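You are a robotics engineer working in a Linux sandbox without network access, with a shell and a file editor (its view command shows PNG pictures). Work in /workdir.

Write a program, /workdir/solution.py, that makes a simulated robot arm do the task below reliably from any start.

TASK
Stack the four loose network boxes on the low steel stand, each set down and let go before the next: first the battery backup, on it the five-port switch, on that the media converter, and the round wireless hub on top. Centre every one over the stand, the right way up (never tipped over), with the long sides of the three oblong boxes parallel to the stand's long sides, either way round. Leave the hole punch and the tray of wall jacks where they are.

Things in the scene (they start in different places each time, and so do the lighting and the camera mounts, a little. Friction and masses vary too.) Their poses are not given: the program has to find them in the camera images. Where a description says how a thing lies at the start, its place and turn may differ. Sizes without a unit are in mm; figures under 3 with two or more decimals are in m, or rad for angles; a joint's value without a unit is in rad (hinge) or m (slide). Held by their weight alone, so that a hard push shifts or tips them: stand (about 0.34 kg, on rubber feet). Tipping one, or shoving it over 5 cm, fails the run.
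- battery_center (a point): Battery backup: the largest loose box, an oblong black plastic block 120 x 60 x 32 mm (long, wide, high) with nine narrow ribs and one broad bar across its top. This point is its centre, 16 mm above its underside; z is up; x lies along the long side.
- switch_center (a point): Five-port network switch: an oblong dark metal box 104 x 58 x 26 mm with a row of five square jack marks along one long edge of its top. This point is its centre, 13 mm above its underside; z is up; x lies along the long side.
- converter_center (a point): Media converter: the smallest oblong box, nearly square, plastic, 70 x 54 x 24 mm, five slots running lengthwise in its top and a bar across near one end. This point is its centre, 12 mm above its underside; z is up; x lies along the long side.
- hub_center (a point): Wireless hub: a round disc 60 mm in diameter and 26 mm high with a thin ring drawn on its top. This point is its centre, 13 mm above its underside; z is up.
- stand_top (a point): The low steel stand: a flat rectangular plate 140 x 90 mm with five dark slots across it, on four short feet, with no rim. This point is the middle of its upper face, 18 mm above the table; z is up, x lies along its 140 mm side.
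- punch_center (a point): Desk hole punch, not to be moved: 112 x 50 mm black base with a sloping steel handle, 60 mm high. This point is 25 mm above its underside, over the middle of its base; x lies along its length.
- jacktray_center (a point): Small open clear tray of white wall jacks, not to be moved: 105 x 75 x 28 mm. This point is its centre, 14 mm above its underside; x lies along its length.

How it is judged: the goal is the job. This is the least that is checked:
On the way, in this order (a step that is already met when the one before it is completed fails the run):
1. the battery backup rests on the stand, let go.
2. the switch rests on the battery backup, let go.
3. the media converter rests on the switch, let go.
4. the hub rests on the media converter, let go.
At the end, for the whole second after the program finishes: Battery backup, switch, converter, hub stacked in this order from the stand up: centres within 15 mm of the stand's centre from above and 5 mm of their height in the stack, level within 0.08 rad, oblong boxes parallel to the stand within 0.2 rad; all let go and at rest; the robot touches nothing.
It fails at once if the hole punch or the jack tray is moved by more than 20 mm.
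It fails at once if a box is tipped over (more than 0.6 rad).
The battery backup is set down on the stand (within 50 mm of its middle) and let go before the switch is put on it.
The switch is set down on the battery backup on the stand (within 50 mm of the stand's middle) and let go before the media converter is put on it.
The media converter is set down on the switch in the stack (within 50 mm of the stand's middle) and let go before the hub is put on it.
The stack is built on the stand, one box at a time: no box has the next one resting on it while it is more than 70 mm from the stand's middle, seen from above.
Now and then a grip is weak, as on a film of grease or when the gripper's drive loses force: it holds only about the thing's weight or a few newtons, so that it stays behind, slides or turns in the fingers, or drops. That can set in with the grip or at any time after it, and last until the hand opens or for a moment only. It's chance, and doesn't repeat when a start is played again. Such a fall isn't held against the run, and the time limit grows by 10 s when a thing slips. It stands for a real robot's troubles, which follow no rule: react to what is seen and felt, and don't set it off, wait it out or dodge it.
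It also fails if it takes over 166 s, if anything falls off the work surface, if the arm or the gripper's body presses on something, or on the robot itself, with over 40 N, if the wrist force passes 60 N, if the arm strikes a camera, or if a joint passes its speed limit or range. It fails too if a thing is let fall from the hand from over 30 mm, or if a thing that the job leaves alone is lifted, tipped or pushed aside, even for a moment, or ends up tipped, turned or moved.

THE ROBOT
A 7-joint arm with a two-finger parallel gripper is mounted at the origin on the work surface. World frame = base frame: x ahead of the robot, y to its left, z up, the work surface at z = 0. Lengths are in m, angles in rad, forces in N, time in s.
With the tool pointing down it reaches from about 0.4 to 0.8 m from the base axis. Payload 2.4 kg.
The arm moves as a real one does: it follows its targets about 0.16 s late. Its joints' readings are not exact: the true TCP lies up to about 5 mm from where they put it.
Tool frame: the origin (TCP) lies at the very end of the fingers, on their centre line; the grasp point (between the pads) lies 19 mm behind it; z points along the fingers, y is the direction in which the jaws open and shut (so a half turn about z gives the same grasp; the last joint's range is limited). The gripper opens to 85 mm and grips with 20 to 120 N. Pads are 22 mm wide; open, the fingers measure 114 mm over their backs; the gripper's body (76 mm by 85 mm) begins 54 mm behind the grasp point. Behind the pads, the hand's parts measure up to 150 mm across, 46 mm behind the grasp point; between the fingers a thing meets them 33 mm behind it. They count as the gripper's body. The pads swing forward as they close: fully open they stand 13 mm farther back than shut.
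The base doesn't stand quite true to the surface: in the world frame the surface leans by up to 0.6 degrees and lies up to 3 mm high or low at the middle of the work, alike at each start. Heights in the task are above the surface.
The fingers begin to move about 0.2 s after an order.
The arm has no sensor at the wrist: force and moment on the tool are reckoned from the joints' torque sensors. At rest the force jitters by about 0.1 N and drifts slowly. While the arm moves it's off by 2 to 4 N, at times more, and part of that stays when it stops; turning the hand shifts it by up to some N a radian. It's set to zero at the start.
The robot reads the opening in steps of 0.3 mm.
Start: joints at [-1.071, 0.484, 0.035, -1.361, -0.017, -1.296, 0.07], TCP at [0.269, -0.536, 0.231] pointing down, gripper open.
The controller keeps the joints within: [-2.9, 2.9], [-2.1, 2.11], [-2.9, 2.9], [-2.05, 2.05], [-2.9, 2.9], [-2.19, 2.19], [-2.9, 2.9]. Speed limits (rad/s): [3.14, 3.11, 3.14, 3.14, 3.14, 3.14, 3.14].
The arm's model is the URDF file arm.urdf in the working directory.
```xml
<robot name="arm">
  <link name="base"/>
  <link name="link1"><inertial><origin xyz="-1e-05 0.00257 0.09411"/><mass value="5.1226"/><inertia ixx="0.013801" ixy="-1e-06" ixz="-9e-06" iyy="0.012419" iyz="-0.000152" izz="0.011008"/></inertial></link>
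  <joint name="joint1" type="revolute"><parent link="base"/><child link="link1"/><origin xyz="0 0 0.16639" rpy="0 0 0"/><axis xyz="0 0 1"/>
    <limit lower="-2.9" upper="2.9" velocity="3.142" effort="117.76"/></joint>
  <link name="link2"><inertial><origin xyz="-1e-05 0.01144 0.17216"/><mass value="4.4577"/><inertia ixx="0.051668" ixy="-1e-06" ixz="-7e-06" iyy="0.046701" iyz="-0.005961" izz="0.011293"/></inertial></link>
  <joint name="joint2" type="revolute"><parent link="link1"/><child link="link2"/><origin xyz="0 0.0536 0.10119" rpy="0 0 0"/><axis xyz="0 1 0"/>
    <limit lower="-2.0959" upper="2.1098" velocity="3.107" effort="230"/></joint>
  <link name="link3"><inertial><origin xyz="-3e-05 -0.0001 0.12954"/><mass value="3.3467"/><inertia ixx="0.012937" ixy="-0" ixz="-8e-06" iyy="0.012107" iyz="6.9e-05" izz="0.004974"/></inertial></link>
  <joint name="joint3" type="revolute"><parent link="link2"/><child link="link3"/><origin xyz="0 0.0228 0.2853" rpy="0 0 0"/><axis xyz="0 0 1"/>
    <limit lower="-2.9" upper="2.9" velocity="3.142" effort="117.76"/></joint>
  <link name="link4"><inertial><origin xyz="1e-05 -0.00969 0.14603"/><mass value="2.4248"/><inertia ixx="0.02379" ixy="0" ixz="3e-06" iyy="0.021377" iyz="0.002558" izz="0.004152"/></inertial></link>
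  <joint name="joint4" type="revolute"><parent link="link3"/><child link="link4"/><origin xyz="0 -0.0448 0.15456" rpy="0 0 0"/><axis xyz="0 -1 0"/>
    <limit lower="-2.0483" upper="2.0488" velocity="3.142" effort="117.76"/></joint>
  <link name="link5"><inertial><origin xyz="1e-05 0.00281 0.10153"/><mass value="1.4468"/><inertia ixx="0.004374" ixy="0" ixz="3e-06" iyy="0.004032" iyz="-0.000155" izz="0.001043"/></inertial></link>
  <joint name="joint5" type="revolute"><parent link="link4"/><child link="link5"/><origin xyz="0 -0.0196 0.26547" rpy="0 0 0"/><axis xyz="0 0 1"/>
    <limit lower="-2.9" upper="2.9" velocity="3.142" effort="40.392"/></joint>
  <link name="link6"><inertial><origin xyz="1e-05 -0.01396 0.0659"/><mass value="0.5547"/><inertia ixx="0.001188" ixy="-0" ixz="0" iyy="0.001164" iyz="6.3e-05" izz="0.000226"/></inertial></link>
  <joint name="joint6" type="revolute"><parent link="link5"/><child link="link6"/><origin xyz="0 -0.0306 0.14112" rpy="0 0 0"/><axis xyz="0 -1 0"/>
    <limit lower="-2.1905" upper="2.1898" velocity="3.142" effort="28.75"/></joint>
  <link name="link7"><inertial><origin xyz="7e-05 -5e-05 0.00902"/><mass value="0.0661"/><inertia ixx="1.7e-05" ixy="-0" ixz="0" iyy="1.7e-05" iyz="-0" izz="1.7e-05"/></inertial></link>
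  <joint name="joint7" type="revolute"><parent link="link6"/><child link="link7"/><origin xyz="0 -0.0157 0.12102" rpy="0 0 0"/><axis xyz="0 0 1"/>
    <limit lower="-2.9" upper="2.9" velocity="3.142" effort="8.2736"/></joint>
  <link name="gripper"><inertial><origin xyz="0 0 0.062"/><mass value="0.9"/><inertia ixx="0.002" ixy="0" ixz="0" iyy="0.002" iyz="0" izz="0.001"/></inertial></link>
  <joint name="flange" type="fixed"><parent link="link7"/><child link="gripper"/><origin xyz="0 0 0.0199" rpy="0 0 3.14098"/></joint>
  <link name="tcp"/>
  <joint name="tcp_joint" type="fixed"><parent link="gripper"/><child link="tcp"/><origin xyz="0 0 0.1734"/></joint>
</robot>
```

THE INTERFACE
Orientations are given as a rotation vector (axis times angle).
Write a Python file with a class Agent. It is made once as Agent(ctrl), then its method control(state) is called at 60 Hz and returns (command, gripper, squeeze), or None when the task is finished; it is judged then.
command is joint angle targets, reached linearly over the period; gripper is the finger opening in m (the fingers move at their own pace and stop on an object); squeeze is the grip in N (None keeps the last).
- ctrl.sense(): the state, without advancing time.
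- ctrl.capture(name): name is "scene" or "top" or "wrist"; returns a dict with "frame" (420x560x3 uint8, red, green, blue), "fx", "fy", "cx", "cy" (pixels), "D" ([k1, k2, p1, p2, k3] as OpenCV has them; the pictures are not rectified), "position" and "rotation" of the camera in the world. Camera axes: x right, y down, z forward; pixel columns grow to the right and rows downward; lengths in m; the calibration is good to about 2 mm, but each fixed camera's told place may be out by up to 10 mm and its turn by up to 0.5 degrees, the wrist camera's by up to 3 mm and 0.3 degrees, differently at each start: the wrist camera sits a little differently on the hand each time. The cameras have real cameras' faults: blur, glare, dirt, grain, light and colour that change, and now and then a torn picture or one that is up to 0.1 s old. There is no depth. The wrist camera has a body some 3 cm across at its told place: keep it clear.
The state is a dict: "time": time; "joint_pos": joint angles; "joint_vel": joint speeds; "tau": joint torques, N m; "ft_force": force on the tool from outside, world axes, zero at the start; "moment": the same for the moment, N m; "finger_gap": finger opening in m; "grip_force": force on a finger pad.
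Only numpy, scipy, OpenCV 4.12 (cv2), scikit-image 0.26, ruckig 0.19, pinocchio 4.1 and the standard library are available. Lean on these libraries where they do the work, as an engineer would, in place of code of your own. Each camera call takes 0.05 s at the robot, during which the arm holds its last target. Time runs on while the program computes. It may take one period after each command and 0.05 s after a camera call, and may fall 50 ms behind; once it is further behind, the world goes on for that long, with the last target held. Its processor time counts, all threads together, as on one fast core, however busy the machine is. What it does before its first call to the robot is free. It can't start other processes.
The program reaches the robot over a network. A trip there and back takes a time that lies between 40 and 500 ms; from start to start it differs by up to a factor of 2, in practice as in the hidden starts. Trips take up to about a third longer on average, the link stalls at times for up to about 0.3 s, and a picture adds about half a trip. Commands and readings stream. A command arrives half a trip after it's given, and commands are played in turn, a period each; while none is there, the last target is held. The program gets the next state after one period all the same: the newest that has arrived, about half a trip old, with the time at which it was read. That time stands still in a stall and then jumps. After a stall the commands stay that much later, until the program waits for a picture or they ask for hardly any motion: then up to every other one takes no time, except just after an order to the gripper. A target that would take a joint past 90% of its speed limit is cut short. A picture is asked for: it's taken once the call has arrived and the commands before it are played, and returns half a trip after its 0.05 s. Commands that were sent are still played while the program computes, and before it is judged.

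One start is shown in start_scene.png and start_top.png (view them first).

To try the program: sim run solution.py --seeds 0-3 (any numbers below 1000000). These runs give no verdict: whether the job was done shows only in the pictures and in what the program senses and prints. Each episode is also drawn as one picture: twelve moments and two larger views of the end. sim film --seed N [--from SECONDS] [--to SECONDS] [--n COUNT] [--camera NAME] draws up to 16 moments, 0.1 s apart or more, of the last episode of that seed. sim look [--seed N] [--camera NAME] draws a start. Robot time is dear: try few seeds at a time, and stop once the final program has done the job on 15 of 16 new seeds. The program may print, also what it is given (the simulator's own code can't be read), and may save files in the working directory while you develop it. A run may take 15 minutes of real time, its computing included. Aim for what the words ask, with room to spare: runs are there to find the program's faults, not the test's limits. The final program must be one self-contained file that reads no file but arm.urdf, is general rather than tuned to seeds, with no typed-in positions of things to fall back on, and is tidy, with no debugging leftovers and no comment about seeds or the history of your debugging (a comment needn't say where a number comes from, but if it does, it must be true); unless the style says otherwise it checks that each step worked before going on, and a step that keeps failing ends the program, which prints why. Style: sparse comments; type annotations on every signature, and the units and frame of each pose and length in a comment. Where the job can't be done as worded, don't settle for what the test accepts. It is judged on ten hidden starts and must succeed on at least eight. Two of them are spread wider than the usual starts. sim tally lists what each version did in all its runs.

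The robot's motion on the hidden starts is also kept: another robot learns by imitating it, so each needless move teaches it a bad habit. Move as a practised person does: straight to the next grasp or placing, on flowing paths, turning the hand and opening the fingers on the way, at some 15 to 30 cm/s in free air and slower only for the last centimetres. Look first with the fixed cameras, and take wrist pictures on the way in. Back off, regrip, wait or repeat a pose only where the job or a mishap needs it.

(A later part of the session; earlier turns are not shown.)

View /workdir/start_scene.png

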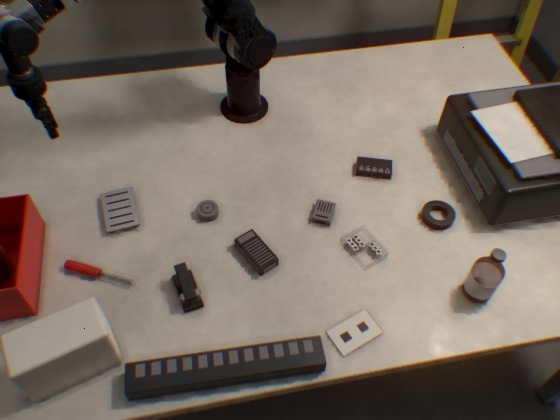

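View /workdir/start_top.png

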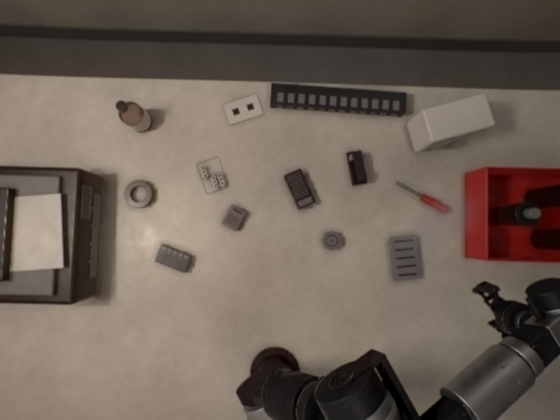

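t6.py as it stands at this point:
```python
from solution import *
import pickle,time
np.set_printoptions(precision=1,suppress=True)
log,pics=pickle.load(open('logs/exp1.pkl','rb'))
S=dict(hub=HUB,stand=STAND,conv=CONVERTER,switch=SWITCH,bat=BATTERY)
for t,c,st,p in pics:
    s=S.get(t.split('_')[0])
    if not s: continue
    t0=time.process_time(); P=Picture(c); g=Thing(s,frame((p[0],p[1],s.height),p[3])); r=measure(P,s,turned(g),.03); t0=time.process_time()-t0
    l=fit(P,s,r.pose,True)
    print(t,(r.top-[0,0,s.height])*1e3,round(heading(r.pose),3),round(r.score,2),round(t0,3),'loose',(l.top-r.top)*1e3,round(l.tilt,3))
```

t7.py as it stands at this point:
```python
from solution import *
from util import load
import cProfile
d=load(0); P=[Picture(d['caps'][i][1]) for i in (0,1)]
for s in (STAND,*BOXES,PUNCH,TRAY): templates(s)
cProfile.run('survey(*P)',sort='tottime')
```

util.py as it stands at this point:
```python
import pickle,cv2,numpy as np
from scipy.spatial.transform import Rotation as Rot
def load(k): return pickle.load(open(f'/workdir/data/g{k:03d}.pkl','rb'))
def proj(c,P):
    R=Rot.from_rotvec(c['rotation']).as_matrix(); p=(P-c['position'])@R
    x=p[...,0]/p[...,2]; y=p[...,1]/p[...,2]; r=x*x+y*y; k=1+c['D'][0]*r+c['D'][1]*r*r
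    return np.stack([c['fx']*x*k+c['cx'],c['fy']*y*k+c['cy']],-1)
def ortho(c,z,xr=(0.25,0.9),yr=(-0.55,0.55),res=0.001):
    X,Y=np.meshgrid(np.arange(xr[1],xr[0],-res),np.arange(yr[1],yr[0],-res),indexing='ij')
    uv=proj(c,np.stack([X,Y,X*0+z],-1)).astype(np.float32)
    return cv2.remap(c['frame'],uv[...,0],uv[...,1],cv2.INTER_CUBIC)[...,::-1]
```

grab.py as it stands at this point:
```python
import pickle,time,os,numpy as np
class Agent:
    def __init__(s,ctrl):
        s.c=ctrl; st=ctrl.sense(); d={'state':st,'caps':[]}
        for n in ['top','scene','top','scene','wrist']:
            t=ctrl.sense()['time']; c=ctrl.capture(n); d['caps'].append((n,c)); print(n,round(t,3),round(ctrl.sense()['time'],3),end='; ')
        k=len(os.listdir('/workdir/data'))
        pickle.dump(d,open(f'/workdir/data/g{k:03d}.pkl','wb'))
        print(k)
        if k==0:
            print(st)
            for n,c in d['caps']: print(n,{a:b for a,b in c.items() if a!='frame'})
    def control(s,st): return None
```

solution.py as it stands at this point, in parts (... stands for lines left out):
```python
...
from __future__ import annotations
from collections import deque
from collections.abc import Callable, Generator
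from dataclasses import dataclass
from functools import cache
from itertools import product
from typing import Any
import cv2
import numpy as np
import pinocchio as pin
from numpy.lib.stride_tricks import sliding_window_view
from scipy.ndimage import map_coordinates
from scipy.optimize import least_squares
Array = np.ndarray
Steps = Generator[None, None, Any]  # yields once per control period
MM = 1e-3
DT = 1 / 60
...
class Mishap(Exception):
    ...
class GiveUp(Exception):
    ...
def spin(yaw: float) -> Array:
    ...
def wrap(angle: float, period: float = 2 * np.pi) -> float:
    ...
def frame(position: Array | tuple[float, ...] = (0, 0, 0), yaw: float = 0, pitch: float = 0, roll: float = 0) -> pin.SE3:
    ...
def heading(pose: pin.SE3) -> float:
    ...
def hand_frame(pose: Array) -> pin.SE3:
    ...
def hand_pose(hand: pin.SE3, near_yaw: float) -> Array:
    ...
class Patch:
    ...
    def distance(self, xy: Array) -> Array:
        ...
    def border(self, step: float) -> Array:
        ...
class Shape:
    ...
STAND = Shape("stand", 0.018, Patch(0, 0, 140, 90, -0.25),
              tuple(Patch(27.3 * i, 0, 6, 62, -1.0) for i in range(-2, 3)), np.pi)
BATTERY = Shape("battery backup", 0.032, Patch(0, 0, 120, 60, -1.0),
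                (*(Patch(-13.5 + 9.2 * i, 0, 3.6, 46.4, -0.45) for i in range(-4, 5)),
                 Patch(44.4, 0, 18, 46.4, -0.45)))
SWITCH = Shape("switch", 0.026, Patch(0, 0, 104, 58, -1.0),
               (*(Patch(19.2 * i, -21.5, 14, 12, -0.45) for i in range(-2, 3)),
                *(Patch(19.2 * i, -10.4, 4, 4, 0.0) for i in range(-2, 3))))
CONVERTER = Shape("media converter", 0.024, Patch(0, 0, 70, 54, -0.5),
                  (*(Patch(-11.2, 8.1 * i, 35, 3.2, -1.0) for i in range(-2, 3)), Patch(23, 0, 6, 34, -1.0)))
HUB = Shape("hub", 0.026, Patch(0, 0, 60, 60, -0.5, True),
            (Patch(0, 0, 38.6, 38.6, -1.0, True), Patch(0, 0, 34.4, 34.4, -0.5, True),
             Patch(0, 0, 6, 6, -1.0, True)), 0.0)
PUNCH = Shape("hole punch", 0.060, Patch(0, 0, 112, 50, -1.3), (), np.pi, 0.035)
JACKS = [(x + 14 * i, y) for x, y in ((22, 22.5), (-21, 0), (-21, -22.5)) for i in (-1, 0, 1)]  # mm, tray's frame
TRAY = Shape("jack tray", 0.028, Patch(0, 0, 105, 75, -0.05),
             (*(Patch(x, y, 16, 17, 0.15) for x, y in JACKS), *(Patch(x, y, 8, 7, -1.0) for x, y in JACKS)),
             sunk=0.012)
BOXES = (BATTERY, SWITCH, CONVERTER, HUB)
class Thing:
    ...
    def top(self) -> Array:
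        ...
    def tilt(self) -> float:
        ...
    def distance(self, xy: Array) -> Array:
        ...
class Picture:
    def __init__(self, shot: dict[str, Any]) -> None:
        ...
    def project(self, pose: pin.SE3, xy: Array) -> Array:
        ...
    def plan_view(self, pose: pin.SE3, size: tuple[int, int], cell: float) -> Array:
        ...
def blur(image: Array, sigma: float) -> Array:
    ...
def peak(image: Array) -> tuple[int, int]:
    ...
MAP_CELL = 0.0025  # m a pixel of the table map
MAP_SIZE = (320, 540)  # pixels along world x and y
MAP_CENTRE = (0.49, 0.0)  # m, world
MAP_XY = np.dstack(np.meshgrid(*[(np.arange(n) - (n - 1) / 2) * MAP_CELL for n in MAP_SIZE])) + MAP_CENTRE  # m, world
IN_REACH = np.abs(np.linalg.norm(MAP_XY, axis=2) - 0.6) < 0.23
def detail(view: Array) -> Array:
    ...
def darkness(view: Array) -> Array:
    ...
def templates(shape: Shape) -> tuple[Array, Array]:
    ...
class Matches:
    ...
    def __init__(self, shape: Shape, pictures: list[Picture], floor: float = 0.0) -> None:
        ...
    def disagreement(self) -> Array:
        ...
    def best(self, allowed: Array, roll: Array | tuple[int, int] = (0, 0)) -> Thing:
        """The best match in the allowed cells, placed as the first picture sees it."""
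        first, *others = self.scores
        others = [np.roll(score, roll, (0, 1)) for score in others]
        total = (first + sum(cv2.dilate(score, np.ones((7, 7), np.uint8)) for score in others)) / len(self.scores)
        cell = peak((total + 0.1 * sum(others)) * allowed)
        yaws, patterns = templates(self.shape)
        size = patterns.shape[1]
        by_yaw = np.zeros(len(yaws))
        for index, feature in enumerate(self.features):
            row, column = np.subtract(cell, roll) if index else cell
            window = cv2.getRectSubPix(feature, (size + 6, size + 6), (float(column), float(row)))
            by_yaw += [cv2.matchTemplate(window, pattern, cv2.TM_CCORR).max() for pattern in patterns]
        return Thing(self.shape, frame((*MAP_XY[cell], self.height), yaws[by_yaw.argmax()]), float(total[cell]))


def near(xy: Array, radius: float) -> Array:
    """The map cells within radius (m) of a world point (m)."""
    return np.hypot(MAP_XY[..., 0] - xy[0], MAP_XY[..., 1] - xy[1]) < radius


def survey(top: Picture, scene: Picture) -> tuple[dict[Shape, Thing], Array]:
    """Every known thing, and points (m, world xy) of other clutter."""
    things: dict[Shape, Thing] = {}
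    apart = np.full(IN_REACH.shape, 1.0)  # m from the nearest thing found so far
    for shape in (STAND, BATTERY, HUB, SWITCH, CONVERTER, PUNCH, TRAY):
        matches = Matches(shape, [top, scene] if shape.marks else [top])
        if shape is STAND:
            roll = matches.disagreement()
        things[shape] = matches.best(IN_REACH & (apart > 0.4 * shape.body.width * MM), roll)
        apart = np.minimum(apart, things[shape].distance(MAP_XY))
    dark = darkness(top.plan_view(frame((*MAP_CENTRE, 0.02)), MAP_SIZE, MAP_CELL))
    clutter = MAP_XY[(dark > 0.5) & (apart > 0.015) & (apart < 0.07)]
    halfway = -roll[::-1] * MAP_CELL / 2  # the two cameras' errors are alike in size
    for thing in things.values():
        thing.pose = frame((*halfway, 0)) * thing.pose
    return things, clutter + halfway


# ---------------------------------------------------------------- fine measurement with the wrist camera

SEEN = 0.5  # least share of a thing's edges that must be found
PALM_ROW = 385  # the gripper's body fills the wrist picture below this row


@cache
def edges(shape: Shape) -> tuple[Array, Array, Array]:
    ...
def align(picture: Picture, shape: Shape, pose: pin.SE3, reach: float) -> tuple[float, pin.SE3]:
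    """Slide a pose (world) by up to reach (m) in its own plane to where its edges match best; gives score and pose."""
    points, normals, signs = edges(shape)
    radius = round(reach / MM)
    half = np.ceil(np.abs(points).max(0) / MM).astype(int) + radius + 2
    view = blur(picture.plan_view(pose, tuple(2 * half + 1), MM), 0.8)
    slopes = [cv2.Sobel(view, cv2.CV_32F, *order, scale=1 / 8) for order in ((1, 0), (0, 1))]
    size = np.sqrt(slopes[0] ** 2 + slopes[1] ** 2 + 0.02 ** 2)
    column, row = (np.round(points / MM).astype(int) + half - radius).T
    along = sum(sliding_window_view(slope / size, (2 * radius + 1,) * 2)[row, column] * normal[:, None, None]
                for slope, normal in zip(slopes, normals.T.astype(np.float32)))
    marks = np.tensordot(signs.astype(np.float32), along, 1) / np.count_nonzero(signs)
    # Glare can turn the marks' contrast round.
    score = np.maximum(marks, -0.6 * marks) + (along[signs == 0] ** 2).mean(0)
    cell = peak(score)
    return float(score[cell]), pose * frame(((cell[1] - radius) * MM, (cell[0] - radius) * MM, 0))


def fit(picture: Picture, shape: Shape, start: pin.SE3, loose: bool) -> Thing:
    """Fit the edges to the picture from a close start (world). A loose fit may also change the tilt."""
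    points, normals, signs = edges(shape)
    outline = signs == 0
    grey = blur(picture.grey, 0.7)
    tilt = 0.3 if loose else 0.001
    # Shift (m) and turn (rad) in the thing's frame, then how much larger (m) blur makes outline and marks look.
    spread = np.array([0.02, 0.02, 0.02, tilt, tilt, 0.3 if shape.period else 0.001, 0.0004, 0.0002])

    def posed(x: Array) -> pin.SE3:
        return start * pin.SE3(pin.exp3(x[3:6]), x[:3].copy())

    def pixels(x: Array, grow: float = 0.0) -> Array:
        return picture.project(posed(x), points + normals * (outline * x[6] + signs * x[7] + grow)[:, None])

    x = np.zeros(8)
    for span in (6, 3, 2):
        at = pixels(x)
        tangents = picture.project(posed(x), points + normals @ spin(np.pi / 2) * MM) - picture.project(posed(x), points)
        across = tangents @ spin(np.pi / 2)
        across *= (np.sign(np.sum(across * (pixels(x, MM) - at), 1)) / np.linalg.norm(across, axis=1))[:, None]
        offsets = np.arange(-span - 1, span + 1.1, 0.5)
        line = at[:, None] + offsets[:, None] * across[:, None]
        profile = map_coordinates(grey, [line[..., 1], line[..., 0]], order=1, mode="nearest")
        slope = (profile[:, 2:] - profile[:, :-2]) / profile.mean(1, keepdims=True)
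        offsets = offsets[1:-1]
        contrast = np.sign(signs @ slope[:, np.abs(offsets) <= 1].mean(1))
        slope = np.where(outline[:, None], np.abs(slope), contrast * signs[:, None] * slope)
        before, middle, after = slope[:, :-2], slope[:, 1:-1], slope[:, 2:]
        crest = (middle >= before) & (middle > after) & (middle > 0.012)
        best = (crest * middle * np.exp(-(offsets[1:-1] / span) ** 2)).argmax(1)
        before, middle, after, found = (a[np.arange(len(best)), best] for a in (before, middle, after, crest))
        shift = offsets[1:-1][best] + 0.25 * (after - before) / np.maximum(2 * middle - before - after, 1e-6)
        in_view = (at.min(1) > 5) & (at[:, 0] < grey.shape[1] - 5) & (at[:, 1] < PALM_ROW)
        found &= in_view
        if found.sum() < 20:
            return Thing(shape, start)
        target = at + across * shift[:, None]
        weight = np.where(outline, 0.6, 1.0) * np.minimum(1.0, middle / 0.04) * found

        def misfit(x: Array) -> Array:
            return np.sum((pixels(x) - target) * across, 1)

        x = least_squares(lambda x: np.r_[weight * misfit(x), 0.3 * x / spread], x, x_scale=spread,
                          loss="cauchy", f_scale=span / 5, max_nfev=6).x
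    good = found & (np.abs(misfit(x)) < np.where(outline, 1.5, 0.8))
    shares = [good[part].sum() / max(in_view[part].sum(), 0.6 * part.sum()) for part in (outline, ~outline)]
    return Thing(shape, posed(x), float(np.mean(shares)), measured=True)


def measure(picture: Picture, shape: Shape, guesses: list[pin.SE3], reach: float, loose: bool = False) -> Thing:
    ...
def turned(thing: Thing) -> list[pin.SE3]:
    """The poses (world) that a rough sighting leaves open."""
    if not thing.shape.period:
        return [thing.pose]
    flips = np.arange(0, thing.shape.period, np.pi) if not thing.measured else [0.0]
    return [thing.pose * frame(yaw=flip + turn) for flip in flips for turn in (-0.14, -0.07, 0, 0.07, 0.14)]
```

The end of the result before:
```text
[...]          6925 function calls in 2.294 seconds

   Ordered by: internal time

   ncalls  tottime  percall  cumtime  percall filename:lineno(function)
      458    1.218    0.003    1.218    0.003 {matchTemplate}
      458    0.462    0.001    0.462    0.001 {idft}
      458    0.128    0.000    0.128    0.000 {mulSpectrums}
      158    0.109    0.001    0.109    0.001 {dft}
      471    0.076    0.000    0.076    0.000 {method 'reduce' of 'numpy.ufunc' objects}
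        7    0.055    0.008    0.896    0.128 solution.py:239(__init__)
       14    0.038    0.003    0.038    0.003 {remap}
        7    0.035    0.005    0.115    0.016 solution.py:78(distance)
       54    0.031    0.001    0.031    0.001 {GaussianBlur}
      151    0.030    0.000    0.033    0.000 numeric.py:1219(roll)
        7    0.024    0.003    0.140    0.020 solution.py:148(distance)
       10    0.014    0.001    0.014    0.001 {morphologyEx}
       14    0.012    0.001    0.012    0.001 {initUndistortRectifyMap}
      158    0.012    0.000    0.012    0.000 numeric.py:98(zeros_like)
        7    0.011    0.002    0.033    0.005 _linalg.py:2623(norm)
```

```bash
cd /workdir; python - <<'E'
s=open('solution.py').read()
s=s.replace('''            by_yaw += [cv2.matchTemplate(window, pattern, cv2.TM_CCORR).max() for pattern in patterns]
''','''            shifts = sliding_window_view(window, (size, size)).reshape(49, -1)
            by_yaw += np.einsum("sp,yp->sy", shifts, patterns.reshape(len(yaws), -1)).max(0)
''')
a=s.index('def survey'); b=s.index('# ---------------------------------------------------------------- fine')
s=s[:a]+'''def survey(top: Picture, scene: Picture) -> tuple[dict[Shape, Thing], Array, Array]:
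    """Every known thing, points of other clutter (m, world: x, y and the height assumed), and the maps' offset."""
    things: dict[Shape, Thing] = {}
    apart = np.full(IN_REACH.shape, 1.0)  # m from the nearest thing found so far
    for shape in (STAND, BATTERY, HUB, SWITCH, CONVERTER, PUNCH, TRAY):
        matches = Matches(shape, [top, scene] if shape.marks else [top])
        if shape is STAND:
            roll = matches.disagreement()
        things[shape] = matches.best(IN_REACH & (apart > 0.4 * shape.body.width * MM), roll)
        apart = np.minimum(apart, things[shape].distance(MAP_XY))
    view = blur(top.plan_view(frame(MAP_CENTRE + (0.02,)), MAP_SIZE, MAP_CELL), 1.0)
    dark = darkness(view)
    small = (dark > 0.6) & (apart > 0.015) & (apart < 0.07)
    bulky = (view + dark < np.median(view) - 0.7) & (apart > 0.03) & (apart < 0.12)
    clutter = np.dstack([MAP_XY, np.where(bulky, 0.25, 0.025)])[::2, ::2][(small | bulky)[::2, ::2]]
    return things, clutter, roll


'''+s[b:]
a=s.index('    column, row = (np.round'); b=s.index('    cell = peak(score)')
s=s[:a]+'''    columns, rows = (np.round(points / MM).astype(int) + half - radius).T
    windows = sliding_window_view(np.stack(slopes) / size, (2 * radius + 1,) * 2, axis=(1, 2))
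    marks, outline = np.zeros((2, *windows.shape[-2:]), np.float32)
    for row, column, (nx, ny), sign in zip(rows, columns, normals.tolist(), signs.tolist()):
        along = cv2.addWeighted(windows[0, row, column], nx, windows[1, row, column], ny, 0)
        if sign:
            marks += sign * along
        else:
            outline += along * along
    # Glare can turn the marks' contrast round.
    score = np.maximum(marks, -0.6 * marks) / np.count_nonzero(signs) + outline / np.sum(signs == 0)
'''+s[b:]
a=s.index('    def pixels(x: Array, grow'); b=s.index('        offsets = np.arange(-span')
s=s[:a]+'''    def pixels(x: Array, nudge: Array | float = 0.0) -> Array:
        return picture.project(posed(x), points + normals * (outline * x[6] + signs * x[7])[:, None] + nudge)

    x = np.zeros(8)
    for span in (6, 3, 2):
        at = pixels(x)
        across = (pixels(x, normals @ spin(np.pi / 2) * MM) - at) @ spin(np.pi / 2)
        across *= (np.sign(np.sum(across * (pixels(x, normals * MM) - at), 1)) / np.linalg.norm(across, axis=1))[:, None]
'''+s[b:]
a=s.index('        target = at + across'); b=s.index('    shares = [')
s=s[:a]+'''        weight = np.where(outline, 0.6, 1.0) * np.minimum(1.0, middle / 0.04) * found
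        gain = np.stack([np.sum((pixels(x + 1e-6 * axis) - at) * across, 1) / 1e-6 for axis in np.eye(8)], 1)
        matrix = np.vstack([weight[:, None] * gain, np.diag(0.3 / spread)])
        wanted = np.r_[weight * shift, -0.3 * x / spread]
        step = least_squares(lambda step: matrix @ step - wanted, np.zeros(8), lambda _: matrix,
                             x_scale=spread, loss="cauchy", f_scale=span / 5, max_nfev=10).x
        x = x + step
    good = found & (np.abs(gain @ step - shift) < np.where(outline, 1.5, 0.8))
'''+s[b:]
s=s.replace("for turn in (-0.14, -0.07, 0, 0.07, 0.14)]","for turn in (-0.09, 0, 0.09)]")
s+='''

# ---------------------------------------------------------------- choosing a grasp

FULL_OPEN = 0.085  # m between the pads
TIP_HEIGHT = 0.008  # m of the fingertips above the underside of a box in the hand


def pads_back(gap: float) -> float:
    """How far (m) the fingertips stand behind the TCP at an opening (m)."""
    return 0.0569 - float(np.sqrt(0.05715 ** 2 - (gap / 2 - 0.0049) ** 2))


@cache
def hand_points(opening: float) -> Array:
    """Points (m, hand frame) on the undersides of the fingers, knuckles, body and camera at an opening (m)."""
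    inner = opening / 2
    parts = ((0.0, 0.011, inner, inner + 0.0145, 0.005), (0.0, 0.019, inner, inner + 0.024, 0.04),
             (0.0, 0.020, inner, 0.075, 0.055), (0.0, 0.038, 0.0, 0.043, 0.07), (0.074, 0.016, 0.0, 0.03, 0.125))
    return np.array([(x + dx, side * y, z) for x, half, y0, y1, z in parts for side in (-1, 1)
                     for dx in np.linspace(-half, half, 4) for y in np.linspace(y0, y1, 3)])


@dataclass
class Grasp:
    pose: Array  # hand pose
    opening: float  # m between the pads on the way down
    width: float  # m between the pads when holding
    cost: float


def grasps(box: Thing, yaw: float, others: list[Thing], clutter: Array) -> list[Grasp]:
    """Ways to take a box with the hand near a yaw (rad, world), costed by their room; clutter as from survey."""
    body = box.shape.body
    turn = wrap(yaw - heading(box.pose))
    turn = round(turn / (np.pi / 2)) * np.pi / 2 if box.shape.period else turn
    crosswise = not body.disc and abs(np.sin(turn)) > 0.5
    length, width = np.array([body.length, body.width])[::-1 if crosswise else 1] * MM
    clutter = clutter[np.linalg.norm(clutter[:, :2] - box.top[:2], axis=1) < 0.13]
    others = [thing for thing in others if thing.distance(box.top[:2]) < 0.13]
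    depth = box.shape.height - TIP_HEIGHT + pads_back(width)
    shifts = [shift for shift in np.arange(-3, 4) * 0.008 if abs(shift) <= max(0.0, length / 2 - 0.026)]
    result = []
    for shift, play in product([0.0] if body.disc else shifts, (0.022, 0.015, 0.01)):
        opening = min(FULL_OPEN, width + play)
        pose = hand_pose(box.pose * frame(yaw=turn) * frame((shift, 0, -depth)), yaw)
        hand = hand_frame(pose)
        points = hand_points(opening) @ hand.rotation.T + hand.translation
        room = min((thing.distance(points[points[:, 2] < thing.top[2] + 0.004, :2]).min(initial=1.0)
                    for thing in others), default=1.0)
        gaps = np.linalg.norm(points[:, None, :2] - clutter[:, :2], axis=2)
        spare = gaps[points[:, None, 2] < clutter[:, 2]].min(initial=1.0)
        cost = (1.5 * max(0.0, 0.009 - room) + 4 * max(0.0, 0.003 - room) + max(0.0, 0.009 - spare)
                + max(0.0, 0.011 - (opening - width) / 2) + 0.2 * abs(shift) + 0.003 * crosswise)
        result.append(Grasp(pose, opening, width, cost))
    return result


# ---------------------------------------------------------------- motion

FREE_SPEED = 0.27  # m/s
LIFT_SPEED = 0.2  # m/s
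NEAR_SPEED = 0.13  # m/s, with the fingers around a thing
SET_SPEED = 0.05  # m/s, for the last centimetres of setting down
JOINT_SPEED = 1.6  # rad/s
BLEND = np.hanning(26)[1:-1] / np.hanning(26).sum()  # weights that round a path's corners, a period each


class Kinematics:
    FREE_JOINTS = [0, 1, 3, 4, 5, 6]

    def __init__(self) -> None:
        self.model = pin.buildModelFromUrdf("arm.urdf")
        self.data = self.model.createData()
        self.tcp = self.model.getFrameId("tcp")
        self.flip = frame(roll=np.pi)

    def hand(self, joints: Array) -> pin.SE3:
        """The hand frame (m, world) at some joint angles (rad)."""
        pin.framesForwardKinematics(self.model, self.data, np.asarray(joints, float))
        return self.data.oMf[self.tcp] * self.flip

    def solve(self, pose: Array, seed: Array, swing: float) -> Array:
        """Joint angles (rad) near seed for a hand pose; swing (rad) is joint 3's angle away from the base."""
        goal = hand_frame(pose) * self.flip
        joints = seed.copy()
        # Close to the base the elbow swings aside, which keeps joint 4 off its limit.
        joints[2] = swing - 0.63 * (max(0.0, 0.52 - np.hypot(*pose[:2])) / 0.12) ** 2
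        for _ in range(10):
            jacobian = pin.computeFrameJacobian(self.model, self.data, joints, self.tcp, pin.LOCAL_WORLD_ALIGNED)
            now = pin.updateFramePlacement(self.model, self.data, self.tcp)
            error = np.r_[goal.translation - now.translation, pin.log3(goal.rotation @ now.rotation.T)]
            if np.abs(error).max() < 1e-6 and np.all(np.abs(joints) < self.model.upperPositionLimit - 0.01):
                return joints
            joints[self.FREE_JOINTS] += np.linalg.solve(jacobian[:, self.FREE_JOINTS], error)
        raise GiveUp(f"the arm cannot reach {np.round(pose, 3)}")


def route(start: Array, goal: Array) -> Array:
    """Hand poses along the straight line between two, bent outwards where it would pass too near the base."""
    poses = np.linspace(start, goal, 16)
    radius = np.linalg.norm(poses[:, :2], axis=1)
    poses[:, :2] *= np.maximum(1.0, min(0.46, radius[0], radius[-1]) / radius)[:, None]
    return poses


def at_height(pose: Array, z: float) -> Array:
    """A hand pose moved up or down to z (m, world)."""
    return np.r_[pose[:2], z, pose[3:]]


class Robot:
    """Streams smooth motion: the commanded pose is a moving average of a lead pose that runs along straight lines."""

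    def __init__(self, ctrl: Any) -> None:
        self.kinematics = Kinematics()
        self.ctrl = ctrl
        self.state: dict[str, Any] = ctrl.sense()
        self.joints = np.array(self.state["joint_pos"], float)
        self.lead_joints = self.joints.copy()
        self.swing = float(self.joints[2])
        self.lead = hand_pose(self.kinematics.hand(self.joints), 0.0)
        self.trail = deque([self.lead] * len(BLEND), maxlen=len(BLEND))
        self.opening = FULL_OPEN  # m
        self.watch: Callable[[], None] | None = None  # called every period; may raise Mishap
        self.mount = self.hand().actInv(self.picture("wrist").pose)  # the wrist camera in the hand frame, m

    def hand(self) -> pin.SE3:
        """The hand frame (m, world) as last read."""
        return self.kinematics.hand(self.state["joint_pos"])

    def picture(self, camera: str) -> Picture:
        return Picture(self.ctrl.capture(camera))

    def command(self) -> Array:
        self.trail.append(self.lead)
        self.joints = self.kinematics.solve(BLEND @ np.array(self.trail), self.joints, self.swing)
        return self.joints

    def tick(self) -> Steps:
        yield
        if self.watch:
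            self.watch()

    def wait(self, seconds: float, until: Callable[[], bool] = lambda: False) -> Steps:
        """Hold for some seconds or until a condition is met; gives whether it was."""
        for _ in range(round(seconds / DT)):
            if until():
                return True
            yield from self.tick()
        return until()

    def settle(self) -> Steps:
        """Let the commanded pose catch up with the lead."""
        yield from self.wait(len(BLEND) * DT)

    def glide(self, poses: Array | list[Array], speed: float) -> Steps:
        """Run the lead through hand poses at speed (m/s), or slower where a joint would be hurried."""
        time_left = DT
        for goal in poses:
            joints = self.kinematics.solve(goal, self.lead_joints, self.swing)
            duration = max(np.linalg.norm((goal - self.lead)[:3]) / speed,
                           np.abs(joints - self.lead_joints).max() / JOINT_SPEED)
            while duration > time_left:
                share = time_left / duration
                self.lead = self.lead + share * (goal - self.lead)
                self.lead_joints = self.lead_joints + share * (joints - self.lead_joints)
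                duration, time_left = duration - time_left, DT
                yield from self.tick()
            self.lead, self.lead_joints, time_left = goal, joints, time_left - duration

    def rise(self, z: float, speed: float = LIFT_SPEED) -> Steps:
        """Go straight up to z (m, world) unless already there."""
        yield from self.glide([at_height(self.lead, max(z, self.lead[2]))], speed)

    def travel(self, goal: Array) -> Steps:
        """Go to a hand pose through free air."""
        yield from self.glide(route(self.lead, goal), FREE_SPEED)


# ---------------------------------------------------------------- the job

SQUEEZE = 30.0  # N
LOOK_HEIGHT = 0.07  # m of the TCP above a box's top for the picture before grasping
HOVER = 0.022  # m of a box above its support for the picture before setting down
TRIES = 5  # for each box


class Agent:
    def __init__(self, ctrl: Any) -> None:
        for shape in (STAND, *BOXES, PUNCH, TRAY):
            templates(shape)
            edges(shape)
        self.robot = Robot(ctrl)
        self.things, self.clutter, self.roll = survey(self.robot.picture("top"), self.robot.picture("scene"))
        self.bias = np.zeros(2)  # m, world: from where the top camera sees a thing to where it is
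        self.shift_unmeasured(-self.roll[::-1] * MAP_CELL / 2)
        self.support = STAND
        self.lost_at = np.zeros(2)  # m, world: where the box in work was last seen or felt
        self.steps = self.job()

    def control(self, state: dict[str, Any]) -> tuple[Array, float, float] | None:
        self.robot.state = state
        try:
            next(self.steps)
            return self.robot.command(), self.robot.opening, SQUEEZE
        except StopIteration:
            print("done: all four boxes are stacked")
        except GiveUp as reason:
            print(f"stopped: {reason}")
        return None

    def job(self) -> Steps:
        for shape in BOXES:
            yield from self.stack(shape)
            self.support = shape
        yield from self.robot.rise(self.things[self.support].top[2] + 0.05)
        yield from self.robot.settle()

    def stack(self, shape: Shape) -> Steps:
        """Put one box on the stack, finding it again and starting over after a mishap."""
        for attempt in range(TRIES):
            try:
                if attempt:
                    yield from self.find(shape)
                    if self.in_place(self.things[shape]):
                        return
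                grasp = yield from self.pick(shape)
                yield from self.place(shape, grasp)
                return
            except Mishap as mishap:
                self.robot.watch = None
                print(f"{self.robot.state['time']:.1f} s, {shape.name}: {mishap}")
        yield from self.back_off(shape)
        yield from self.robot.settle()
        raise GiveUp(f"the {shape.name} could not be stacked in {TRIES} tries")

    # ------------------------------------------------------------ what is where

    def shift_unmeasured(self, shift: Array) -> None:
        """Move by shift (m, world xy) all that only the fixed cameras have seen."""
        self.bias = self.bias + shift
        self.clutter = self.clutter + [*shift, 0]
        for thing in self.things.values():
            if not thing.measured:
                thing.pose = frame((*shift, 0)) * thing.pose

    def others(self, shape: Shape) -> list[Thing]:
        return [thing for thing in self.things.values() if thing.shape is not shape]

    def highest(self, shape: Shape, path: Array) -> float:
        """The top (m, world) of the tallest other thing that the hand passes on a path of hand poses."""
        return max([0.035, *(thing.top[2] for thing in self.others(shape) if thing.distance(path[:, :2]).min() < 0.09)])

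    def look(self, shape: Shape, guesses: Callable[[Picture], list[pin.SE3]], reach: float,
             loose: bool = False) -> tuple[Thing, Picture]:
        """Measure a thing within reach (m) of guessed poses (world), taking a second picture if the first is poor."""
        for _ in range(2):
            picture = self.robot.picture("wrist")
            thing = measure(picture, shape, guesses(picture), reach, loose)
            if thing.score >= SEEN:
                return thing, picture
        raise Mishap(f"the wrist camera does not show the {shape.name} where it should be")

    def in_place(self, box: Thing) -> bool:
        stand = self.things[STAND]
        return bool(np.linalg.norm((box.top - stand.top)[:2]) < 0.008 and box.tilt < 0.08
                    and abs(box.top[2] - self.things[self.support].top[2] - box.shape.height) < 0.005
                    and (box.shape.body.disc or abs(wrap(heading(box.pose) - heading(stand.pose), np.pi)) < 0.1))

    def back_off(self, shape: Shape) -> Steps:
        """Let go of whatever is between the fingers and lift them clear."""
        robot = self.robot
        robot.opening = FULL_OPEN
        yield from robot.rise(self.highest(shape, route(robot.lead, np.r_[self.lost_at, robot.lead[2:]])) + 0.05)

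    def find(self, shape: Shape) -> Steps:
        """Look for a box with the wrist camera where it was lost, then where the fixed cameras suggest."""
        robot = self.robot
        yield from self.back_off(shape)
        allowed = IN_REACH.copy()
        for attempt in range(3):
            if attempt:
                allowed &= ~near(self.lost_at - self.bias, 0.03)
                for thing in self.others(shape):
                    allowed &= ~(thing.measured & (thing.distance(MAP_XY + self.bias) < 0))
                sighting = Matches(shape, [robot.picture("top"), robot.picture("scene")]).best(allowed, self.roll)
                self.lost_at = sighting.top[:2] + self.bias
            above = np.r_[self.lost_at, 0.0, self.reachable(self.lost_at, robot.lead[3]), 0.0]
            above[2] = max(0.12, self.highest(shape, route(robot.lead, above)) + 0.05)
            yield from robot.rise(above[2] - 0.03)
            yield from robot.travel(above)
            yield from robot.settle()
            picture = robot.picture("wrist")
            floors = {0.0, *(round(thing.top[2], 2) for thing in self.others(shape)
                             if thing.distance(self.lost_at) < 0.08)}
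            best = Thing(shape, frame())
            for floor in sorted(floors):
                if best.score < 0.7:
                    rough = Matches(shape, [picture], floor).best(near(self.lost_at, 0.15))
                    best = max(best, measure(picture, shape, leaning(rough.pose), 0.012, True), key=lambda t: t.score)
            if best.score >= SEEN:
                self.things[shape] = best
                return
        raise GiveUp(f"the {shape.name} cannot be found lying the right way up")

    # ------------------------------------------------------------ picking

    @staticmethod
    def reachable(xy: Array, yaw: float) -> float:
        """The yaw (rad, world) nearest to one that the last joint allows above a point (m, world)."""
        azimuth = np.arctan2(xy[1], xy[0])
        return float(np.clip(yaw, azimuth - 2.4, azimuth + 2.4))

    def stack_yaw(self, shape: Shape, held_yaw: float, near_yaw: float) -> float:
        """The hand's yaw (rad, world) for setting down a box that lies at held_yaw (rad) in the hand frame."""
        stand = self.things[STAND]
        if shape.body.disc:
            return self.reachable(stand.top, near_yaw)
        yaw = near_yaw + wrap(heading(stand.pose) - held_yaw - near_yaw, np.pi)
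        return yaw + np.pi * np.sign(self.reachable(stand.top, yaw) - yaw)

    def choose_grasp(self, box: Thing, yaws: Array | list[float]) -> Grasp:
        """The grasp at one of some yaws (rad, world) with the most room and the least turning."""
        options = []
        for yaw in yaws:
            carry = self.stack_yaw(box.shape, heading(box.pose) - yaw, yaw) - yaw
            wrist = yaw - np.arctan2(box.top[1], box.top[0])
            effort = abs(yaw - self.robot.lead[3]) + abs(carry) + max(0.0, abs(wrist) - 1.2)
            options += [(grasp.cost + 0.002 * effort, grasp)
                        for grasp in grasps(box, yaw, self.others(box.shape), self.clutter)]
        return min(options, key=lambda option: option[0])[1]

    def grasp_yaws(self, box: Thing) -> list[float]:
        """The hand's yaws (rad, world) at which the jaws fit a box."""
        body = box.shape.body
        if body.disc:
            yaws = self.robot.lead[3] + np.arange(-6, 7) * np.pi / 12
        else:
            yaws = heading(box.pose) + np.arange(-4, 5) * (np.pi / 2 if body.length * MM < FULL_OPEN else np.pi)
        return [yaw for yaw in yaws if self.reachable(box.top, yaw) == yaw]

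    def pick(self, shape: Shape) -> Steps:
        """Take a box where it lies; gives the grasp."""
        robot, box = self.robot, self.things[shape]
        grasp = self.choose_grasp(box, self.grasp_yaws(box))
        clear = self.highest(shape, route(robot.lead, grasp.pose)) + 0.02
        yield from robot.rise(clear)
        robot.opening = grasp.opening
        yield from robot.travel(at_height(grasp.pose, max(clear, box.top[2] + LOOK_HEIGHT)))
        yield from robot.settle()
        self.lost_at = box.top[:2]
        seen, picture = self.look(shape, lambda _: turned(box), 0.015 if box.measured else 0.032, box.tilt > 0.05)
        if not box.measured:
            self.shift_unmeasured((seen.top - box.top)[:2])
        self.things[shape], self.lost_at = seen, seen.top[:2]
        if seen.tilt > 0.6:
            raise GiveUp(f"the {shape.name} has tipped over")
        stand = self.things[STAND]
        if not stand.measured and np.linalg.norm(stand.top - seen.top) < 0.17:
            stand = measure(picture, STAND, turned(stand), 0.02)
            if stand.score > 0.8:
                self.things[STAND] = stand

        grasp = self.choose_grasp(seen, [grasp.pose[3]])
        robot.opening = grasp.opening
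        above = hand_pose(hand_frame(grasp.pose) * frame((0, 0, 0.05)), grasp.pose[3])
        resting = robot.state["ft_force"][2]

        def unobstructed() -> None:
            if robot.state["ft_force"][2] > resting + 12:
                raise Mishap("the fingers met something on the way down")

        robot.watch = unobstructed
        yield from robot.glide([above], LIFT_SPEED)
        yield from robot.glide([grasp.pose], NEAR_SPEED)
        yield from robot.wait(0.25)
        robot.watch = None
        robot.opening = grasp.width - 0.012
        yield from robot.wait(2.0, lambda: robot.state["grip_force"] > 0.6 * SQUEEZE
                              or robot.state["finger_gap"] < grasp.width - 0.008)
        if abs(robot.state["finger_gap"] - grasp.width) > 0.005:
            raise Mishap(f"the fingers closed to {robot.state['finger_gap'] / MM:.0f} mm")
        return grasp

    # ------------------------------------------------------------ placing

    def stack_pose(self, shape: Shape, held: pin.SE3, near_yaw: float) -> Array:
        """The hand pose at which a box, held at a pose (m, hand frame), rests centred on the stack."""
        yaw = self.stack_yaw(shape, heading(held), near_yaw)
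        pitch = -np.arctan2(held.rotation[0, 2], held.rotation[2, 2])
        top = np.r_[self.things[STAND].top[:2], self.things[self.support].top[2] + shape.height]
        return np.r_[top - frame(yaw=yaw, pitch=pitch).act(held.translation), yaw, pitch]

    def look_at_stand(self, pose: Array) -> Steps:
        """Measure the stand from just beside it on the way to a hand pose over it, where the load doesn't hide it."""
        robot, stand = self.robot, self.things[STAND]
        along, across = (robot.lead - pose)[:2] @ spin(pose[3])
        aside = [np.clip(along * 0.1 / max(abs(across), 0.1), -0.05, 0.02), np.copysign(0.1, across)]
        yield from robot.travel(np.r_[pose[:2] + spin(pose[3]) @ aside, pose[2:]])
        yield from robot.settle()
        self.things[STAND], _ = self.look(STAND, lambda _: turned(stand), 0.03)

    def place(self, shape: Shape, grasp: Grasp) -> Steps:
        """Carry the box in the hand to the stack, set it down, let go and check it."""
        robot = self.robot
        held = hand_frame(grasp.pose).actInv(self.things[shape].pose)

        def holding() -> None:
            if robot.state["finger_gap"] < grasp.width - 0.006:
                raise Mishap("it slipped out of the fingers")
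            self.lost_at = robot.hand().translation[:2]

        robot.watch = holding
        goal = self.stack_pose(shape, held, robot.lead[3])
        underside = shape.height - held.translation[2]  # m below the TCP
        cruise = max(self.highest(shape, route(robot.lead, goal)) + 0.03 + underside, robot.lead[2] + 0.015)
        yield from robot.rise(cruise)
        if not self.things[STAND].measured:
            yield from self.look_at_stand(at_height(goal, cruise))
            goal = self.stack_pose(shape, held, robot.lead[3])
        yield from robot.travel(at_height(goal, cruise))
        yield from robot.glide([at_height(goal, goal[2] + HOVER)], LIFT_SPEED)
        yield from robot.settle()

        def in_hand(picture: Picture) -> list[pin.SE3]:
            return [picture.pose * robot.mount.inverse() * held]

        seen, picture = self.look(shape, in_hand, 0.015, True)
        held = (picture.pose * robot.mount.inverse()).actInv(seen.pose)
        goal = self.stack_pose(shape, held, robot.lead[3])
        yield from self.set_down(goal)
        robot.watch = None
        robot.opening = grasp.opening
        yield from robot.wait(0.2)
        expected = hand_frame(goal) * held
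        self.things[shape], _ = self.look(shape, lambda _: [expected], 0.015, True)
        if not (yield from robot.wait(1.5, lambda: robot.state["finger_gap"] > grasp.width + 0.005)):
            raise GiveUp("the gripper does not open")
        if not self.in_place(self.things[shape]):
            raise Mishap("it does not sit squarely on the stack")

    def set_down(self, goal: Array) -> Steps:
        """Lower to the hand pose at which the load should land, and on by millimetres until it is felt to."""
        robot = self.robot
        forces = []
        for _ in range(4):
            forces.append(robot.state["ft_force"][2])
            yield from robot.glide([robot.lead + 0.02 * (goal - robot.lead)], SET_SPEED)
        free = np.mean(forces)

        def landed() -> bool:
            return robot.state["ft_force"][2] > free + 4

        yield from robot.glide([at_height(goal, goal[2] + 0.01)], SET_SPEED)
        for depth in (0.001, 0.0022, 0.0034, 0.0046):
            yield from robot.glide([at_height(goal, goal[2] - depth)], SET_SPEED)
            yield from robot.wait(1.5, lambda: landed() or robot.hand().translation[2] < goal[2] - depth + 0.0008)
            if landed():
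                return
'''
s=s.replace('''

# ---------------------------------------------------------------- choosing''','''

def leaning(pose: pin.SE3) -> list[pin.SE3]:
    """Poses (world) around one, for a box that may have come to rest askew."""
    tilts = [(0.0, 0.0), (0.25, 0.0), (-0.25, 0.0), (0.0, 0.3), (0.0, -0.3)]
    return [pose * frame((0, 0, dz), 0, pitch, roll) for pitch, roll in tilts for dz in (0.0, 0.012)]


# ---------------------------------------------------------------- choosing''')
open('solution.py','w').write(s)
E
export OMP_NUM_THREADS=1 OPENBLAS_NUM_THREADS=1; python t6.py; python t7.py | head -3
cat > mkdev.py <<'E'
s=open('solution.py').read()
s+='''

import pickle,time,os
_A=Agent; _measure=measure; LOG={'ticks':[],'pics':[],'meas':[],'ev':[]}
def measure(picture,shape,guesses,reach,loose=False):
    t=time.process_time(); r=_measure(picture,shape,guesses,reach,loose)
    LOG['meas'].append((len(LOG['pics'])-1,shape.name,[g.homogeneous for g in guesses],reach,loose,r.pose.homogeneous,r.score))
    print(f"  t{LOG['pics'][-1][2]:.1f} {shape.name[:6]} sc{r.score:.2f} top{np.round(r.top*1e3,1)} d{np.round((r.top-guesses[0].translation)*1e3,1)} yaw{heading(r.pose):.3f} tilt{r.tilt:.3f} cpu{time.process_time()-t:.2f}")
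    return r
class Ctl:
    def __init__(s,c): s.c=c
    def sense(s): return s.c.sense()
    def capture(s,n):
        r=s.c.capture(n); LOG['pics'].append((n,r,s.c.sense()['time'])); return r
class Agent(_A):
    def __init__(s,c):
        super().__init__(Ctl(c)); s.id=f'{int(time.time())%100000}_{os.getpid()}'; print('log',s.id,'t0',c.sense()['time'])
    def set_down(s,goal,*a):
        r=s.robot; f0=r.state['ft_force'][2]; t0=r.state['time']; n=len(LOG['ticks'])
        yield from super().set_down(goal,*a)
        LOG['ev'].append(('set',n,len(LOG['ticks']),goal))
        print(f"  set {r.state['time']-t0:.2f}s z-goal {(r.hand().translation[2]-goal[2])*1e3:.1f} lead {(r.lead[2]-goal[2])*1e3:.1f} dF {r.state['ft_force'][2]-f0:.1f} gap {r.state['finger_gap']*1e3:.1f} gf {r.state['grip_force']:.0f}")
    def control(s,st):
        try: r=super().control(st)
        except Exception:
            import traceback; print(traceback.format_exc()); r=None
        LOG['ticks'].append((st,s.robot.lead.copy(),BLEND@np.array(s.robot.trail),hand_pose(s.robot.hand(),s.robot.lead[3]),s.robot.opening))
        if r is None or len(LOG['ticks'])==7000: pickle.dump(LOG,open(f'/workdir/logs/r{s.id}.pkl','wb'))
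        return r
'''
open('dev.py','w').write(s)
E
cat > t8.py <<'E'
from solution import *
import solution
from util import load
np.set_printoptions(precision=3,suppress=True)
class C:
    def __init__(s,k): s.d=load(k)
    def sense(s): return s.d['state']
    def capture(s,n): return dict(s.d['caps'])[n]
import time
for k in range(20):
    a=Agent(C(k)); o=f'{k} clutter {len(a.clutter)} bulky {(a.clutter[:,2]>.1).sum()}'
    for s in BOXES:
        b=a.things[s]; t=time.process_time(); g=a.choose_grasp(b,a.grasp_yaws(b)); t=time.process_time()-t
        h=hand_frame(g.pose); P=hand_points(g.opening)@h.rotation.T+h.translation
        room=min(th.distance(P[P[:,2]<th.top[2]+.004,:2]).min(initial=1) for th in a.others(s))
        o+=f' | {s.name[:3]} op{(g.opening-g.width)*1e3:.0f} w{g.width*1e3:.0f} sh{np.linalg.norm(g.pose[:2]-b.top[:2])*1e3:.0f} room{room*1e3:.0f} c{g.cost*1e3:.0f} {t:.2f}'
        a.robot.lead=np.r_[.6,0,.1,0,0]; b.pose=frame((*a.things[STAND].top[:2],a.things[a.support].top[2]+s.height),heading(a.things[STAND].pose)); a.support=s
    print(o)
E
python t8.py
```

```text
hub [ 390.  -225.7   -5. ] -0.5 0.96 0.159 loose [-0.   0.  -0.1] 0.024
hub [ 389.9 -225.8   -5. ] -0.5 0.95 0.047 loose [ 0.1 -0.   0.5] 0.018
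hub_low [ 390.  -226.2   -2.9] -0.5 0.89 0.031 loose [ 0.3 -0.   0.7] 0.024
stand [598.7  26.2  -0.9] -0.061 0.97 0.046 loose [-0.1 -0.  -0.3] 0.004
stand [598.8  26.2  -0.6] -0.063 0.98 0.041 loose [-0.  -0.1 -0.2] 0.009
stand_low [599.   25.9   0.1] -0.062 0.96 0.041 loose [ 0.  -0.   0.1] 0.003
conv [573.3 186.2  -0.9] 1.279 0.89 0.04 loose [-0.  -0.2 -0.9] 0.019
conv [573.3 186.1  -1.2] 1.278 0.89 0.035 loose [-0.  -0.1 -0.5] 0.01
conv_low [573.7 186.   -1. ] 1.279 0.86 0.037 loose [0.  0.  0.1] 0.007
switch [384.1 227.8  -2. ] 0.693 0.91 0.039 loose [-0.1 -0.7 -2.7] 0.058
switch [384.  227.8  -2.1] 0.69 0.91 0.036 loose [-0.1 -0.7 -2.7] 0.048
switch_low [384.5 227.2  -2.3] 0.685 0.92 0.037 loose [-0.1  0.  -0.5] 0.033
bat [433.7  94.6  -4.1] 1.829 0.96 0.049 loose [ 0.  -0.2 -0.5] 0.008
bat [433.7  94.9  -3.5] 1.829 0.92 0.046 loose [-0.  0.  0.] 0.003
bat_low [433.9  95.1  -2. ] 1.83 0.95 0.046 loose [ 0.1 -0.2 -0.4] 0.005
         5575 function calls in 1.796 seconds

   Ordered by: internal time
0 clutter 0 bulky 0 | bat op22 w60 sh0 room54 c0 0.01 | swi op22 w58 sh0 room115 c0 0.00 | med op22 w54 sh0 room86 c0 0.01 | hub op22 w60 sh0 room9 c0 0.01
1 clutter 72 bulky 0 | bat op22 w60 sh24 room-8 c72 0.00 | swi op22 w58 sh0 room122 c0 0.00 | med op22 w54 sh0 room83 c0 0.01 | hub op22 w60 sh0 room145 c0 0.01
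2 clutter 16 bulky 0 | bat op22 w60 sh0 room90 c0 0.01 | swi op22 w58 sh0 room136 c0 0.00 | med op15 w54 sh8 room8 c7 0.00 | hub op22 w60 sh0 room54 c0 0.01
3 clutter 16 bulky 0 | bat op22 w60 sh0 room67 c8 0.02 | swi op22 w58 sh0 room68 c0 0.01 | med op22 w54 sh0 room57 c0 0.00 | hub op22 w60 sh0 room73 c0 0.01
4 clutter 0 bulky 0 | bat op22 w60 sh0 room28 c0 0.01 | swi op22 w58 sh0 room51 c0 0.01 | med op22 w54 sh8 room11 c2 0.00 | hub op22 w60 sh0 room72 c0 0.02
5 clutter 0 bulky 0 | bat op22 w60 sh0 room21 c0 0.01 | swi op22 w58 sh0 room67 c0 0.01 | med op22 w54 sh0 room64 c0 0.00 | hub op22 w60 sh0 room114 c0 0.01
6 clutter 92 bulky 0 | bat op22 w60 sh0 room117 c0 0.04 | swi op22 w58 sh0 room45 c0 0.01 | med op22 w54 sh0 room52 c0 0.01 | hub op22 w60 sh0 room188 c0 0.01
7 clutter 1 bulky 0 | bat op22 w60 sh0 room32 c0 0.01 | swi op22 w58 sh0 room134 c0 0.01 | med op22 w54 sh0 room49 c0 0.01 | hub op22 w60 sh0 room26 c0 0.03
8 clutter 11 bulky 0 | bat op22 w60 sh0 room94 c0 0.00 | swi op22 w58 sh0 room119 c0 0.00 | med op22 w54 sh0 room146 c0 0.00 | hub op22 w60 sh0 room77 c0 0.01
9 clutter 6 bulky 0 | bat op22 w60 sh0 room188 c0 0.01 | swi op22 w58 sh0 room24 c0 0.00 | med op22 w54 sh0 room68 c0 0.01 | hub op22 w60 sh0 room151 c0 0.01
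10 clutter 0 bulky 0 | bat op22 w60 sh0 room43 c0 0.01 | swi op22 w58 sh0 room83 c0 0.00 | med op22 w54 sh0 room13 c0 0.00 | hub op22 w60 sh0 room53 c0 0.01
11 clutter 0 bulky 0 | bat op22 w60 sh0 room47 c0 0.01 | swi op22 w58 sh0 room67 c0 0.01 | med op22 w54 sh0 room53 c0 0.01 | hub op22 w60 sh0 room193 c0 0.01
12 clutter 66 bulky 0 | bat op22 w60 sh0 room63 c0 0.01 | swi op22 w58 sh0 room134 c0 0.01 | med op22 w54 sh0 room119 c0 0.01 | hub op22 w60 sh0 room19 c0 0.01
13 clutter 20 bulky 0 | bat op22 w60 sh0 room165 c0 0.01 | swi op22 w58 sh0 room54 c0 0.01 | med op22 w54 sh0 room84 c0 0.01 | hub op22 w60 sh0 room154 c0 0.01
14 clutter 53 bulky 0 | bat op22 w60 sh0 room118 c0 0.00 | swi op22 w58 sh0 room64 c0 0.01 | med op22 w54 sh0 room225 c0 0.00 | hub op22 w60 sh0 room97 c0 0.01
15 clutter 130 bulky 0 | bat op22 w60 sh16 room10 c3 0.01 | swi op22 w58 sh0 room39 c0 0.01 | med op22 w54 sh0 room76 c0 0.01 | hub op22 w60 sh0 room84 c0 0.01
16 clutter 11 bulky 0 | bat op22 w60 sh0 room74 c0 0.00 | swi op22 w58 sh0 room54 c0 0.01 | med op22 w54 sh0 room247 c0 0.00 | hub op22 w60 sh0 room61 c0 0.01
17 clutter 46 bulky 0 | bat op22 w60 sh0 room61 c0 0.01 | swi op22 w58 sh0 room89 c0 0.01 | med op22 w54 sh0 room62 c0 0.01 | hub op22 w60 sh0 room60 c0 0.01
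18 clutter 25 bulky 0 | bat op22 w60 sh0 room214 c0 0.01 | swi op22 w58 sh0 room110 c0 0.00 | med op22 w54 sh0 room98 c0 0.00 | hub op22 w60 sh0 room92 c0 0.01
19 clutter 0 bulky 0 | bat op22 w60 sh0 room98 c0 0.01 | swi op22 w58 sh0 room135 c0 0.00 | med op22 w54 sh0 room12 c0 0.00 | hub op22 w60 sh0 room58 c0 0.01
Exception ignored on flushing sys.stdout:
BrokenPipeError: [Errno 32] Broken pipe
```

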